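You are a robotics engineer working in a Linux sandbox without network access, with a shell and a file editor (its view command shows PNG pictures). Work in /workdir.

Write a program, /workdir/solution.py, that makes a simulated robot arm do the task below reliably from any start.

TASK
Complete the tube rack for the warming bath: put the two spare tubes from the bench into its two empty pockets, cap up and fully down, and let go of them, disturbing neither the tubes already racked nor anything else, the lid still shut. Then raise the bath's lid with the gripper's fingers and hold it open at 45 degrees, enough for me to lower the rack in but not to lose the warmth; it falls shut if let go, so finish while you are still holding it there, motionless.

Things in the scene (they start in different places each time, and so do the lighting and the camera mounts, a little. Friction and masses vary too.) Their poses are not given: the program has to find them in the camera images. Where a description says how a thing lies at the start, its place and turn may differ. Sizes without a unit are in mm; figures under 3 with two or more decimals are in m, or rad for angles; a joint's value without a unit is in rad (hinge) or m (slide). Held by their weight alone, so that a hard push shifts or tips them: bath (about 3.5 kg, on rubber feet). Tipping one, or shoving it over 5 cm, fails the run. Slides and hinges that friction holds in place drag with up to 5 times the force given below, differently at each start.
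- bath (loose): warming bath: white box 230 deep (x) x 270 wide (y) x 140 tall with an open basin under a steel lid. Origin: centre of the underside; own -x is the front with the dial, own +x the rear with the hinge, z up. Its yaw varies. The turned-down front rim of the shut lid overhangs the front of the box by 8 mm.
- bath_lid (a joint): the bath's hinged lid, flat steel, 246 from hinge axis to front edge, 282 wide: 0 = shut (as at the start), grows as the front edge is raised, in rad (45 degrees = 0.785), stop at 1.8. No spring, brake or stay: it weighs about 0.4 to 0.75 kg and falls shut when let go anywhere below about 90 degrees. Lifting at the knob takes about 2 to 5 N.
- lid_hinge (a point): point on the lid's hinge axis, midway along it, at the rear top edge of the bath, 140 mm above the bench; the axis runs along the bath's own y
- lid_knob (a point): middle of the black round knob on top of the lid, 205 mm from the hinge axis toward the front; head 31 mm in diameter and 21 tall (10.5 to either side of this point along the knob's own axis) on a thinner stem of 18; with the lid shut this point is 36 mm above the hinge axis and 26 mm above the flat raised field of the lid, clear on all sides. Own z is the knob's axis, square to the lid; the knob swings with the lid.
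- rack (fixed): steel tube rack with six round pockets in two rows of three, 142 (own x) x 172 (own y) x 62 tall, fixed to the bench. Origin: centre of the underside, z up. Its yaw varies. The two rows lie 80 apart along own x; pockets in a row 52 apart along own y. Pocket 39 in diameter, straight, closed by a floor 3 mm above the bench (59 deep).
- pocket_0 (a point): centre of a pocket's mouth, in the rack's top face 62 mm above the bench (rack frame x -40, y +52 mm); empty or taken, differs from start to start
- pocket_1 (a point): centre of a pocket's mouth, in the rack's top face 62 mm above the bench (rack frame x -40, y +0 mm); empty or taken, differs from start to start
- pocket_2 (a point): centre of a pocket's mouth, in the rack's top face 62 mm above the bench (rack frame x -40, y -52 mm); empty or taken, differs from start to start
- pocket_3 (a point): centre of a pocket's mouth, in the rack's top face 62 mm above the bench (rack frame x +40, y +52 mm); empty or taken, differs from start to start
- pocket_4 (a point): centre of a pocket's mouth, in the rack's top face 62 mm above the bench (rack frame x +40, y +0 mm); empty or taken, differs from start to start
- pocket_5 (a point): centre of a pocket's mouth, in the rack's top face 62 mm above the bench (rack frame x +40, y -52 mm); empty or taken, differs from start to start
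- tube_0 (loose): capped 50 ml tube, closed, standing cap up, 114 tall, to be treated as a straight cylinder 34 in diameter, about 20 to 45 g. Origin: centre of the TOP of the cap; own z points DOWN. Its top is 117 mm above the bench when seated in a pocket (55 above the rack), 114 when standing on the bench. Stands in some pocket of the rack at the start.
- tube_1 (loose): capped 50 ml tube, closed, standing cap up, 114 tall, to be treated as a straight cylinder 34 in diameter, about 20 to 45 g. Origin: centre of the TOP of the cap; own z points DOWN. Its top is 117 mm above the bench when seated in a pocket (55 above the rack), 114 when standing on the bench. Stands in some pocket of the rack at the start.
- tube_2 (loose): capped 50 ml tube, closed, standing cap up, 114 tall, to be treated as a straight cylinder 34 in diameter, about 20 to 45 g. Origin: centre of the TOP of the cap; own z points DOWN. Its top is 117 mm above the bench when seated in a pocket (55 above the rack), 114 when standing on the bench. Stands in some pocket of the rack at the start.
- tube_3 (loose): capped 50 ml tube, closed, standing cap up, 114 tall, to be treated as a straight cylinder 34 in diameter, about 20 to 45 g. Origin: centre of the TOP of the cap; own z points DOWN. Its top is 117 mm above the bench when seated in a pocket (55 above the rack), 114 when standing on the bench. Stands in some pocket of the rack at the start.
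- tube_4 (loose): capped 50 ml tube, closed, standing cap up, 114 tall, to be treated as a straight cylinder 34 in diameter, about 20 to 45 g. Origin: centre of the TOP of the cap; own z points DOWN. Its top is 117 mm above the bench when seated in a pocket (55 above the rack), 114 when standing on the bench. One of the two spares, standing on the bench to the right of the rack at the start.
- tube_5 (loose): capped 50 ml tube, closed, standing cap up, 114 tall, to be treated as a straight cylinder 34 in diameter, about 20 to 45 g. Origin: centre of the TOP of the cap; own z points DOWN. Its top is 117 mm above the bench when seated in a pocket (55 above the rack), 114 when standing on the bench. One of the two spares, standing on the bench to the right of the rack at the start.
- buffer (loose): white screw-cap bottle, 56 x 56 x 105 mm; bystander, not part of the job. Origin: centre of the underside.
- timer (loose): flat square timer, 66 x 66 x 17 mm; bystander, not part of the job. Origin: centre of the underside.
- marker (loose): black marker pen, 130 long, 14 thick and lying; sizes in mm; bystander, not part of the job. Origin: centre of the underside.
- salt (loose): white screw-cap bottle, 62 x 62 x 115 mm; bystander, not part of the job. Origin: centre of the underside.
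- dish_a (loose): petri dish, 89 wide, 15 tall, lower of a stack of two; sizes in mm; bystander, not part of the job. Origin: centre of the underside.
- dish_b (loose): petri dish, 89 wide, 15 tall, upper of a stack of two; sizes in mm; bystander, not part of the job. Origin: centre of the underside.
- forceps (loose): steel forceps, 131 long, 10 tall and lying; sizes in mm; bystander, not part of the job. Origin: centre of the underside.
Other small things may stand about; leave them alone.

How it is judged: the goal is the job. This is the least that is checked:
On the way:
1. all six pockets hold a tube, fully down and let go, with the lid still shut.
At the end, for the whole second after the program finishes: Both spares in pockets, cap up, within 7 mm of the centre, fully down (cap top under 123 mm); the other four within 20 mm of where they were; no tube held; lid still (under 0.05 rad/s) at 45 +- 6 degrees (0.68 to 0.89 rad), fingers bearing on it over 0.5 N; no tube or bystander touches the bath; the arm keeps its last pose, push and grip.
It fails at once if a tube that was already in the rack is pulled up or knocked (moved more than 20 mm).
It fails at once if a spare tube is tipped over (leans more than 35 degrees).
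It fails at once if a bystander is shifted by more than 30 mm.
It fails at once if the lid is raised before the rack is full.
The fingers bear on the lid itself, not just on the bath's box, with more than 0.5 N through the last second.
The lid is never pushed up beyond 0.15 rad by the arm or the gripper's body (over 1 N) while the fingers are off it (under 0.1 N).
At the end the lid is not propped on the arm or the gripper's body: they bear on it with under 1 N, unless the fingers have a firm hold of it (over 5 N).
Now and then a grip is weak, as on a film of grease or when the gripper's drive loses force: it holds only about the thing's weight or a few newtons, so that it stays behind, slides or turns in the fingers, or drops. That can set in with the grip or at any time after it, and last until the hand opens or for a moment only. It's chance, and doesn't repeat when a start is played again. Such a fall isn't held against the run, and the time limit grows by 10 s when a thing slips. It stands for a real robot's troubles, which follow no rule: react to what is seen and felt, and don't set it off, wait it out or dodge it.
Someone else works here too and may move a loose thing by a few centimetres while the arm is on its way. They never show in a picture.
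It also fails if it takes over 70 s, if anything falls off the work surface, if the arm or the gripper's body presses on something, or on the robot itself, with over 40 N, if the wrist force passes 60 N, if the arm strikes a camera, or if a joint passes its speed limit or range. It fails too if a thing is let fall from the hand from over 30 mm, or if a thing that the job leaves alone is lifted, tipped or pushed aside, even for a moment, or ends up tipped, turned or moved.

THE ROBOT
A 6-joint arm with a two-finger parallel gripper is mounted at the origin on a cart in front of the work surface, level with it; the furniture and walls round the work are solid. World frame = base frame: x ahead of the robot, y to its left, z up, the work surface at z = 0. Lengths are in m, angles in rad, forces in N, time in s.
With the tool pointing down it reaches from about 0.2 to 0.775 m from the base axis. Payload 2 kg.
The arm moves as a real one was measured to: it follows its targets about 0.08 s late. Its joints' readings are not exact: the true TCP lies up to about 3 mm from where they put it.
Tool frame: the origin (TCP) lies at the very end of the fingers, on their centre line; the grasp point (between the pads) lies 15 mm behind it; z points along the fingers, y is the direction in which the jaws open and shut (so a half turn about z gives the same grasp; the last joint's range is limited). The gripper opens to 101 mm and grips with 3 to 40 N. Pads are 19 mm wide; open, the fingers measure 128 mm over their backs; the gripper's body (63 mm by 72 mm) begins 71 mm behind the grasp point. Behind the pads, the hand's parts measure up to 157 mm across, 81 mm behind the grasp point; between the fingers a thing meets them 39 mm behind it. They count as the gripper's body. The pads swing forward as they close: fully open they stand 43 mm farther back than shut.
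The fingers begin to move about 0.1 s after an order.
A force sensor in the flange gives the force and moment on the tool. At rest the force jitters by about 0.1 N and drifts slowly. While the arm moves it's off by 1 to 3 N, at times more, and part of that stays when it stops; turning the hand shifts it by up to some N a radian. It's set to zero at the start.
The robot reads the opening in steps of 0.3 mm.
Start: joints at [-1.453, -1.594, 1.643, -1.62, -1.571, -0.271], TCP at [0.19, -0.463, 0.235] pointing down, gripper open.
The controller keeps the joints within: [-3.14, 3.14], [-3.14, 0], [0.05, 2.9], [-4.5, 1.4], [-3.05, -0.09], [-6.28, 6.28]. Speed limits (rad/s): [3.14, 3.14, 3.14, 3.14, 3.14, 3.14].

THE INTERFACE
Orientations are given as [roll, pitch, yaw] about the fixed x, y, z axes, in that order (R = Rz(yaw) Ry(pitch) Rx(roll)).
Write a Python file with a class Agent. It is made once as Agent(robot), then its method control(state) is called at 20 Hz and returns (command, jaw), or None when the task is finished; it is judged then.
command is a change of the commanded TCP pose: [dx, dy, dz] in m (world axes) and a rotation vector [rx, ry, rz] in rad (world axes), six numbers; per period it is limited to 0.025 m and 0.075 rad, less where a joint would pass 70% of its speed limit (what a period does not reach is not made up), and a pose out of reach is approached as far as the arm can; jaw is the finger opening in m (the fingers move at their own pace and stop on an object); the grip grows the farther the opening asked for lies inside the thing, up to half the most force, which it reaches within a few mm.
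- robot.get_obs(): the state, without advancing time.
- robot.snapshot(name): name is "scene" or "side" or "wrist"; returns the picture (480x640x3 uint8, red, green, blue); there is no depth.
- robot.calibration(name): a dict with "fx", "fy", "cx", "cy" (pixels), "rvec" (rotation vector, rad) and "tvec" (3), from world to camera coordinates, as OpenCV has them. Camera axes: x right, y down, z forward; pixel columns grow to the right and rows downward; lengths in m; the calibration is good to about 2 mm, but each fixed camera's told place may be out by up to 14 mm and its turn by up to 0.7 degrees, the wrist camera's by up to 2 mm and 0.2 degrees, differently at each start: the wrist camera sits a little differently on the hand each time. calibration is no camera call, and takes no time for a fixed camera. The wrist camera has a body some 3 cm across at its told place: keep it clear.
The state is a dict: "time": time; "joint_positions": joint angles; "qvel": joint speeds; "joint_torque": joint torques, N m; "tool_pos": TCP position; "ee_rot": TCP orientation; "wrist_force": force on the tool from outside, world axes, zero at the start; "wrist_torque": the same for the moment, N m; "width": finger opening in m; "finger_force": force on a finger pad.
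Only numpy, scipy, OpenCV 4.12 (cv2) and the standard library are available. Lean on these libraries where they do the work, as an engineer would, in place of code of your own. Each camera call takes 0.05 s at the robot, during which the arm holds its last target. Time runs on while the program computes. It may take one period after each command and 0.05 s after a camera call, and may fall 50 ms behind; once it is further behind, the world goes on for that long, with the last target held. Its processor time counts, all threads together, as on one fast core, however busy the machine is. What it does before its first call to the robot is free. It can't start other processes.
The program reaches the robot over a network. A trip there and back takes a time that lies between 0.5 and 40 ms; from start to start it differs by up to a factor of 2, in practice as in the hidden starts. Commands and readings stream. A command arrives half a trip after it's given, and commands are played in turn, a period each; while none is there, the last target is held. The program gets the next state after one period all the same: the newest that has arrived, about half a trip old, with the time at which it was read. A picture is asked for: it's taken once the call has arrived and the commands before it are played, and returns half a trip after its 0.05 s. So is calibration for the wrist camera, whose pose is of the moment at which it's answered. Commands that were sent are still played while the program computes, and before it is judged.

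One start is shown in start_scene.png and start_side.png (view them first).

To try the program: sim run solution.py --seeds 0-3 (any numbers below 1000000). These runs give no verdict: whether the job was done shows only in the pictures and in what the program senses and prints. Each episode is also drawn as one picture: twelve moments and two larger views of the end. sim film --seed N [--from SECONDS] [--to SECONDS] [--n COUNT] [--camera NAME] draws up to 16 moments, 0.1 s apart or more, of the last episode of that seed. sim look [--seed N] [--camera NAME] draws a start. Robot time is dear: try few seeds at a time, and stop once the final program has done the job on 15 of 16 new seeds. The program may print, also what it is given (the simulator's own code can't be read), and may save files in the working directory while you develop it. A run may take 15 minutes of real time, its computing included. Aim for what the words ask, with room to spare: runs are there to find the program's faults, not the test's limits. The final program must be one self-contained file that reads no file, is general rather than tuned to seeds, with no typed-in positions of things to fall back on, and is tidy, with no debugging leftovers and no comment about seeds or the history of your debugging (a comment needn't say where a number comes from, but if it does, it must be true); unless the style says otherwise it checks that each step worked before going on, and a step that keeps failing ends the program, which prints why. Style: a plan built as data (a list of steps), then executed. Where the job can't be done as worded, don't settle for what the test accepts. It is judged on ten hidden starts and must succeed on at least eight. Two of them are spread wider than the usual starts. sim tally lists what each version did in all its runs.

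View /workdir/start_scene.png

View /workdir/start_side.png

```bash
cd /workdir; ls -la; sim --help; nproc; python3 -c "import cv2,scipy,sys;print(cv2.__version__,scipy.__version__,sys.version)"
```

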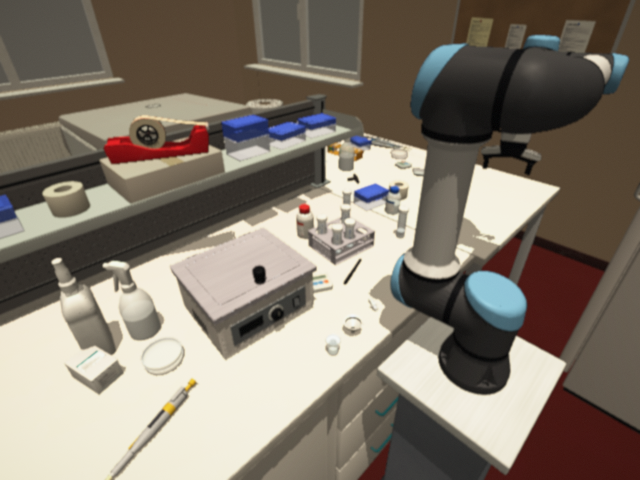

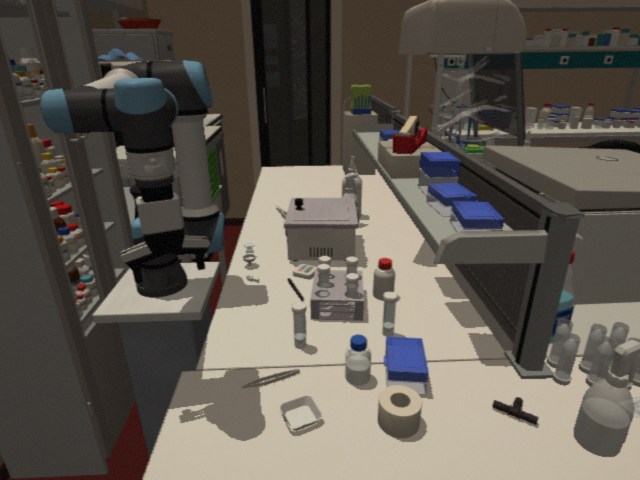

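```text
total 824
drwxr-xr-x  3 agent agent   4096 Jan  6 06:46 .
drwxr-xr-x 23 root  root    4096 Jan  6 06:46 ..
drwxr-xr-x  2 agent agent   4096 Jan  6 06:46 pics
-rw-r--r--  1 agent agent 381180 Jan  1  1970 start_scene.png
-rw-r--r--  1 agent agent 444729 Jan  1  1970 start_side.png
usage: sim [-h] {run,look,film,tally} ...

positional arguments:
  {run,look,film,tally}

options:
  -h, --help            show this help message and exit
4
4.12.0 1.16.1 3.13.15 (main, Aug  5 2026, 12:25:43) [GCC 15.3.0]
```

```bash
cd /workdir; sim run --help; sim look --help; sim film --help; ls pics; sim look --seed 1; sim look --seed 1 --camera wrist; ls pics
```

```text
usage: sim run [-h] [--seeds SEEDS] [--film] program

positional arguments:
  program

options:
  -h, --help     show this help message and exit
  --seeds SEEDS
  --film
usage: sim look [-h] [--seed SEED] [--camera CAMERA]

options:
  -h, --help       show this help message and exit
  --seed SEED
  --camera CAMERA
usage: sim film [-h] [--seed SEED] [--from START] [--to STOP] [--n N]
                [--camera CAMERA]

options:
  -h, --help       show this help message and exit
  --seed SEED
  --from START
  --to STOP
  --n N
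  --camera CAMERA
picture: /workdir/pics/look_1.png
picture: /workdir/pics/look_2.png
look_1.png
look_2.png
```

View /workdir/pics/look_1.png

View /workdir/pics/look_2.png

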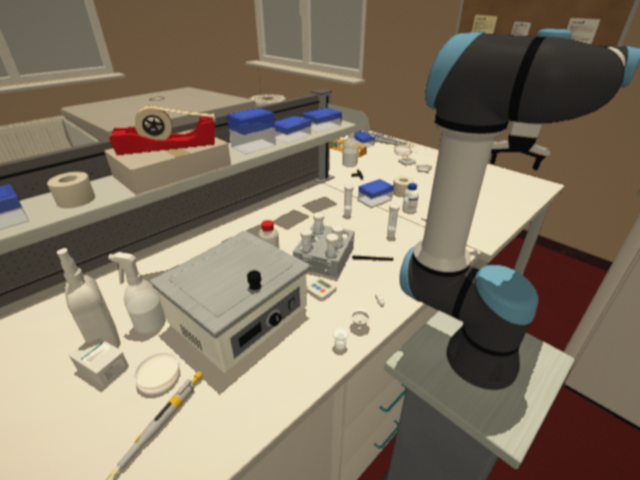

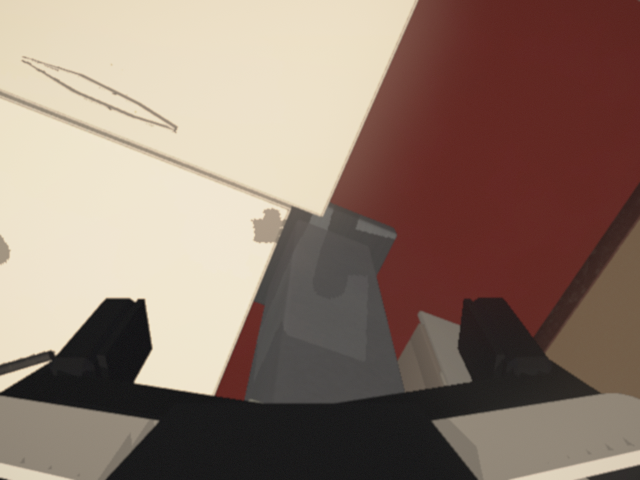

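```bash
cd /workdir; mkdir -p d; cat > probe0.py <<'E'
import numpy as np, cv2, pickle, time
from scipy.spatial.transform import Rotation as R
class Agent:
    def __init__(s, robot):
        s.r=robot
    def control(s, st):
        np.set_printoptions(precision=4,suppress=True)
        print(st)
        for n in ['scene','side','wrist']:
            c=s.r.calibration(n); print(n,c)
            Rc=R.from_rotvec(np.ravel(c['rvec'])).as_matrix(); p=-Rc.T@np.ravel(c['tvec'])
            print(p); print(Rc.T)
        Rt=R.from_euler('xyz',st['ee_rot']).as_matrix()
        print(Rt); print(Rt.T@(p-st['tool_pos'])); print(Rt.T@Rc.T)
        return None
E
sim run probe0.py --seeds 0; for s in 2 3 4 5 6 7; do sim look --seed $s --camera side; done
```

```text
seed 0: ran (1.32 s)
  peaks (forces smoothed over 0.04 s; joint_speed as a share of its limit): {'wrist_N': 0.02, 'joint_speed': 0.0}
  printed:
    {'time': 0.0, 'joint_positions': array([-1.4533, -1.5939,  1.6434, -1.6203, -1.5708, -0.2713]), 'qvel': array([ 0.0008, -0.0005, -0.0017, -0.0004, -0.0013,  0.0002]), 'joint_torque': array([  0.0353, -21.5457, -22.5003,  -2.4408,  -0.0062,   0.0172]), 'tool_pos': array([ 0.1895, -0.4627,  0.235 ]), 'ee_rot': array([ 3.1416, -0.    , -1.182 ]), 'wrist_force': array([0., 0., 0.]), 'wrist_torque': array([-0.0001, -0.0011,  0.0007]), 'finger_force': 0.0, 'width': 0.10082}
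    scene {'fx': 365.2605111134551, 'fy': 365.2605111134551, 'cx': 319.56627288810256, 'cy': 235.07454618492022, 'rvec': array([ 0.8943, -2.3227,  1.2287]), 'tvec': array([0.327 , 0.2662, 0.8339])}
    [-0.1433  0.6117  0.6918]
    [[-0.7331 -0.363   0.5752]
     [-0.6797  0.4203 -0.6011]
     [-0.0236 -0.8316 -0.5548]]
    side {'fx': 428.90450119357985, 'fy': 428.90450119357985, 'cx': 319.05548180154227, 'cy': 241.5777759539042, 'rvec': array([ 1.9628, -0.0583,  0.0009]), 'tvec': array([-0.4617,  0.1369,  1.3402])}
    [ 0.4291 -1.2044  0.6271]
    [[ 0.9988 -0.0406  0.0281]
     [-0.0415 -0.3816  0.9234]
     [-0.0268 -0.9234 -0.3829]]
    wrist {'fx': 465.5942972227798, 'fy': 465.5942972227798, 'cx': 319.2557372450412, 'cy': 231.91872274879546, 'rvec': array([-0.5858,  2.9615,  0.5608]), 'tvec': array([-0.0039,  0.3917,  0.5917])}
    [ 0.217  -0.5388  0.4076]
    [[-0.9248 -0.3546 -0.1381]
     [-0.3805  0.8607  0.3383]
     [-0.0011  0.3654 -0.9308]]
    [[ 0.3791 -0.9254 -0.    ]
     [-0.9254 -0.3791 -0.    ]
     [ 0.      0.     -1.    ]]
    [ 0.0808  0.0034 -0.1726]
    [[ 0.0016 -0.9308 -0.3654]
     [ 1.      0.0019 -0.0005]
     [ 0.0012 -0.3654  0.9308]]
1 run
picture: /workdir/pics/look_3.png
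picture: /workdir/pics/look_4.png
picture: /workdir/pics/look_5.png
picture: /workdir/pics/look_6.png
picture: /workdir/pics/look_7.png
picture: /workdir/pics/look_8.png
```

```bash
cd /workdir; python3 -c "
import cv2,numpy as np
im=[cv2.resize(cv2.imread(f'pics/look_{i}.png')[150:440,200:520],None,fx=2,fy=2,interpolation=cv2.INTER_CUBIC) for i in range(3,9)]
cv2.imwrite('d/m.png',np.vstack([np.hstack(im[:3]),np.hstack(im[3:])]))"
```

View /workdir/d/m.png

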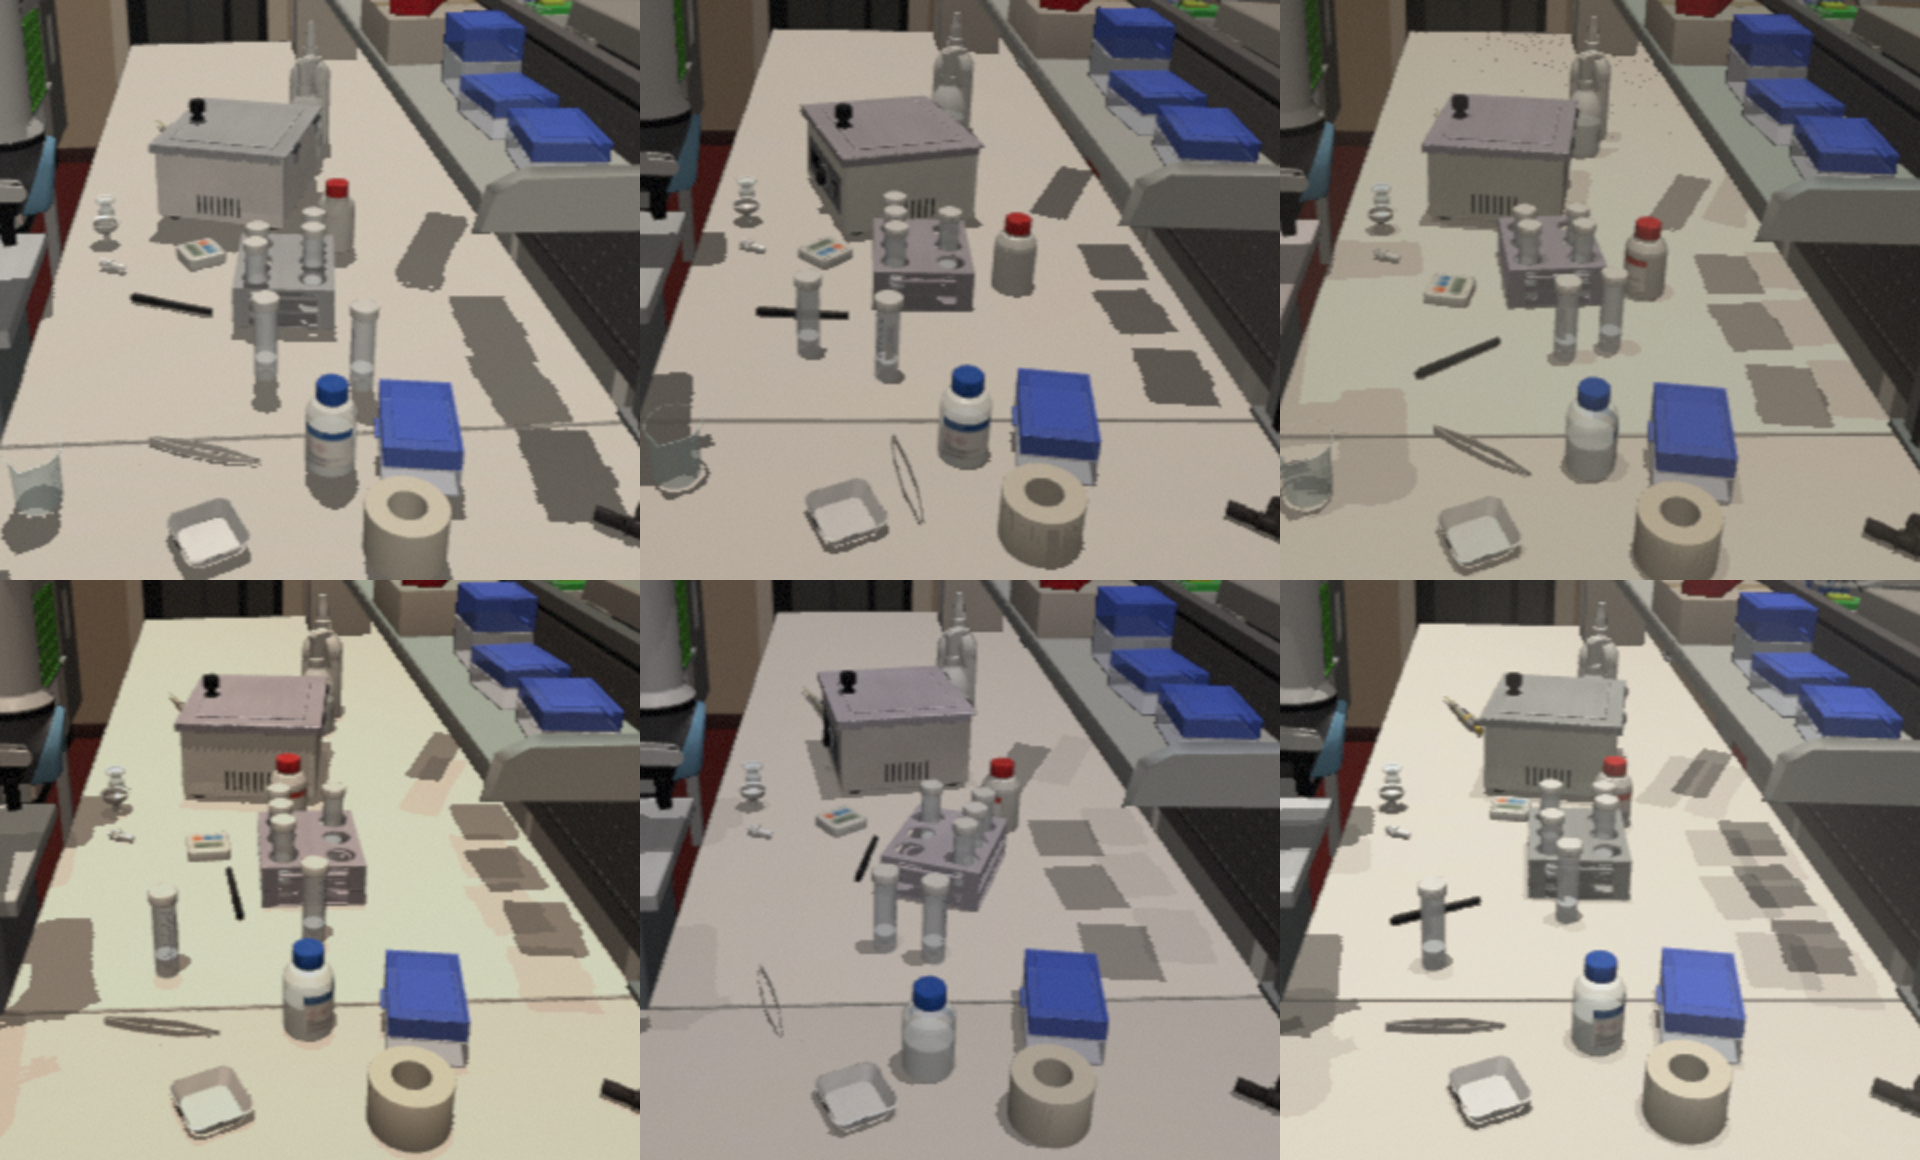

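```bash
cd /workdir; cat > probe1.py <<'E'
import numpy as np, cv2, pickle, time, glob
from scipy.spatial.transform import Rotation as R
def down(yaw,p=0): return R.from_euler('z',yaw)*R.from_euler('y',p)*R.from_euler('x',np.pi)
class Agent:
    def __init__(s, robot):
        s.r=robot; s.g=s.run(); s.data=[]; s.jaw=.101
    def control(s, st):
        s.st=st
        return next(s.g,None)
    def move(s,p,rot,v=.45,w=1.3):
        p=np.array(p); dp=p-s.p; dr=(rot*s.R.inv()).as_rotvec()
        T=max(1.5*np.linalg.norm(dp)/v,1.5*np.linalg.norm(dr)/w,.4); n=int(np.ceil(T/.05))
        u=np.linspace(0,1,n+1); u=3*u*u-2*u**3
        for d in np.diff(u): yield np.r_[dp*d,dr*d],s.jaw
        s.p,s.R=p,rot
        for i in range(6): yield np.zeros(6),s.jaw
    def snap(s,n='wrist'):
        s.data.append(dict(n=n,im=s.r.snapshot(n),c=s.r.calibration(n),st=s.st))
        if n=='wrist': print(round(s.st['time'],2),np.round((s.st['tool_pos']-s.p)*1e3,1),np.round(s.st['wrist_force'],1),np.round(s.st['joint_positions'],2))
    def run(s):
        s.p=np.array(s.st['tool_pos']); s.R=R.from_euler('xyz',s.st['ee_rot'])
        s.snap('side'); s.snap('scene')
        for p,y,pi in [((.45,-.33,.30),-np.pi/2,0),((.45,-.28,.19),-np.pi/2,0),((.47,-.12,.19),-np.pi/2,0),((.47,-.15,.30),-np.pi/2,0),((.45,.1,.38),-np.pi/2,0),((.40,.2,.3),-np.pi,0)]:
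            yield from s.move(p,down(y,pi)); s.snap()
        k=len(glob.glob('d/p1_*.pkl'))
        pickle.dump(s.data,open('d/p1_%d.pkl'%int(s.data[0]['c']['fx']*1000),'wb'))
E
sim run probe1.py --seeds 1-6; ls -tr d; cat > mont.py <<'E'
import sys,pickle,cv2,numpy as np
D=pickle.load(open(sys.argv[1],'rb'))
im=[d['im'][...,::-1] for d in D if d['n']=='wrist']
if len(sys.argv)>2: im=[im[int(i)] for i in sys.argv[2:]]
while len(im)%3: im.append(im[0]*0)
cv2.imwrite('d/m.png',np.vstack([np.hstack(im[i:i+3]) for i in range(0,len(im),3)]))
E
python3 mont.py $(ls -tr d/p1*|head -1)
```

View /workdir/d/m.png

```text
seed 1: ran (8.92 s)
  peaks (forces smoothed over 0.04 s; joint_speed as a share of its limit): {'wrist_N': 2.86, 'joint_speed': 0.46}
  printed:
    1.43 [ 0.  0. -0.] [-1.3 -0.4  0.1] [-0.88 -1.45  1.32 -1.45 -1.57  0.7 ]
    2.27 [ 0.  0. -0.] [-1.3 -0.8  0. ] [-0.81 -1.51  1.67 -1.73 -1.57  0.76]
    3.21 [0.  0.1 0. ] [-0.8 -0.6 -0.2] [-0.53 -1.62  1.78 -1.73 -1.57  1.04]
    3.99 [ 0. -0.  0.] [-1.4 -0.2 -0.3] [-0.58 -1.6   1.49 -1.45 -1.57  0.99]
    5.28 [-0.  0. -0.] [-1.2 -0.2  0.1] [-0.08 -1.64  1.31 -1.24 -1.57  1.49]
    7.52 [-0.  0. -0.] [-6.4  2.   0.6] [ 0.16 -1.72  1.59 -1.44 -1.57  3.3 ]
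seed 2: ran (9.01 s)
  peaks (forces smoothed over 0.04 s; joint_speed as a share of its limit): {'wrist_N': 2.86, 'joint_speed': 0.46}; upsets: ['tube_4 was moved 19 mm at 1.2 s']
  printed:
    1.44 [ 0.  0. -0.] [-0.4 -0.5 -0.1] [-0.88 -1.45  1.32 -1.45 -1.57  0.7 ]
    2.29 [-0.  0. -0.] [-0.5 -0.6  0.6] [-0.81 -1.51  1.67 -1.73 -1.57  0.76]
    3.24 [0.  0.1 0. ] [-0.2 -1.4  0.1] [-0.53 -1.62  1.78 -1.73 -1.57  1.04]
    4.04 [ 0. -0.  0.] [ 0.  -0.8 -0.2] [-0.58 -1.6   1.49 -1.45 -1.57  0.99]
    5.34 [-0.  0. -0.] [-0.6 -1.2  0.2] [-0.08 -1.64  1.31 -1.24 -1.57  1.49]
    7.6 [-0.  0. -0.] [-2.4 -0.4  0.2] [ 0.16 -1.72  1.59 -1.44 -1.57  3.3 ]
seed 3: ran (9.02 s)
  peaks (forces smoothed over 0.04 s; joint_speed as a share of its limit): {'wrist_N': 2.86, 'joint_speed': 0.46}; upsets: ['tube_4 was moved 25 mm at 0.5 s']
  printed:
    1.44 [ 0.  0. -0.] [-0.  -0.6 -0.5] [-0.88 -1.45  1.32 -1.45 -1.57  0.7 ]
    2.3 [-0.  0. -0.] [-0.2 -0.8 -0.3] [-0.81 -1.51  1.67 -1.73 -1.57  0.76]
    3.25 [0.  0.1 0. ] [ 0.4 -1.  -0.6] [-0.53 -1.62  1.78 -1.73 -1.57  1.04]
    4.05 [ 0. -0.  0.] [ 0.1 -0.3 -0.8] [-0.58 -1.6   1.49 -1.45 -1.57  0.99]
    5.35 [-0.  0. -0.] [ 0.4 -0.4 -1.2] [-0.08 -1.64  1.31 -1.24 -1.57  1.49]
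    7.6 [-0.  0. -0.] [-0.6 -2.6 -0.4] [ 0.16 -1.72  1.59 -1.44 -1.57  3.3 ]
seed 4: ran (8.89 s)
  peaks (forces smoothed over 0.04 s; joint_speed as a share of its limit): {'wrist_N': 2.86, 'joint_speed': 0.46}
  printed:
    1.43 [ 0.  0. -0.] [-0.1  1.2  0. ] [-0.88 -1.45  1.32 -1.45 -1.57  0.7 ]
    2.26 [ 0.  0. -0.] [-0.2  1.5  0.5] [-0.81 -1.51  1.67 -1.73 -1.57  0.76]
    3.2 [0.  0.1 0. ] [-0.4  0.7  0.1] [-0.53 -1.62  1.78 -1.73 -1.57  1.04]
    3.98 [ 0. -0.  0.] [-0.1  1.6 -0.2] [-0.58 -1.6   1.49 -1.45 -1.57  0.99]
    5.27 [-0.  0. -0.] [-0.   1.  -0.3] [-0.08 -1.64  1.31 -1.24 -1.57  1.49]
    7.5 [-0.  0. -0.] [2.6 4.8 0.2] [ 0.16 -1.72  1.59 -1.44 -1.57  3.3 ]
seed 5: ran (8.99 s)
  peaks (forces smoothed over 0.04 s; joint_speed as a share of its limit): {'wrist_N': 2.86, 'joint_speed': 0.46}
  printed:
    1.43 [ 0.  0. -0.] [ 0.5 -0.3 -0.4] [-0.88 -1.45  1.32 -1.45 -1.57  0.7 ]
    2.28 [-0.  0. -0.] [ 0.8 -0.2  0.2] [-0.81 -1.51  1.67 -1.73 -1.57  0.76]
    3.23 [0.  0.1 0. ] [ 1.1 -0.5  0. ] [-0.53 -1.62  1.78 -1.73 -1.57  1.04]
    4.03 [ 0. -0.  0.] [ 1.1 -0.2  0.1] [-0.58 -1.6   1.49 -1.45 -1.57  0.99]
    5.33 [-0.  0. -0.] [ 1.2 -0.7 -0.1] [-0.08 -1.64  1.31 -1.24 -1.57  1.49]
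    7.58 [-0.  0. -0.] [ 3.4 -2.9  0.1] [ 0.16 -1.72  1.59 -1.44 -1.57  3.3 ]
seed 6: ran (8.88 s)
  peaks (forces smoothed over 0.04 s; joint_speed as a share of its limit): {'wrist_N': 2.86, 'joint_speed': 0.46}
  printed:
    1.43 [ 0.  0. -0.] [ 0.7 -0.9  0.2] [-0.88 -1.45  1.32 -1.45 -1.57  0.7 ]
    2.26 [ 0.  0. -0.] [ 0.4 -0.5  0.3] [-0.81 -1.51  1.67 -1.73 -1.57  0.76]
    3.19 [0.  0.1 0. ] [ 1.1 -0.9  0.1] [-0.53 -1.62  1.78 -1.73 -1.57  1.04]
    3.98 [ 0. -0.  0.] [ 1.  -0.3 -0.7] [-0.58 -1.6   1.49 -1.45 -1.57  0.99]
    5.26 [-0.  0. -0.] [ 1.  -1.2 -0.3] [-0.08 -1.64  1.31 -1.24 -1.57  1.49]
    7.49 [-0.  0. -0.] [ 1.1 -5.8  0.5] [ 0.16 -1.72  1.59 -1.44 -1.57  3.3 ]
seed 1 drawn, picture: /workdir/pics/film_7_1.png
seed 2 drawn, picture: /workdir/pics/film_7_2.png
seed 3 drawn, picture: /workdir/pics/film_7_3.png
seed 4 drawn, picture: /workdir/pics/film_7_4.png
seed 5 drawn, picture: /workdir/pics/film_7_5.png
seed 6 drawn, picture: /workdir/pics/film_7_6.png
6 run
m.png
p1_428904.pkl
```

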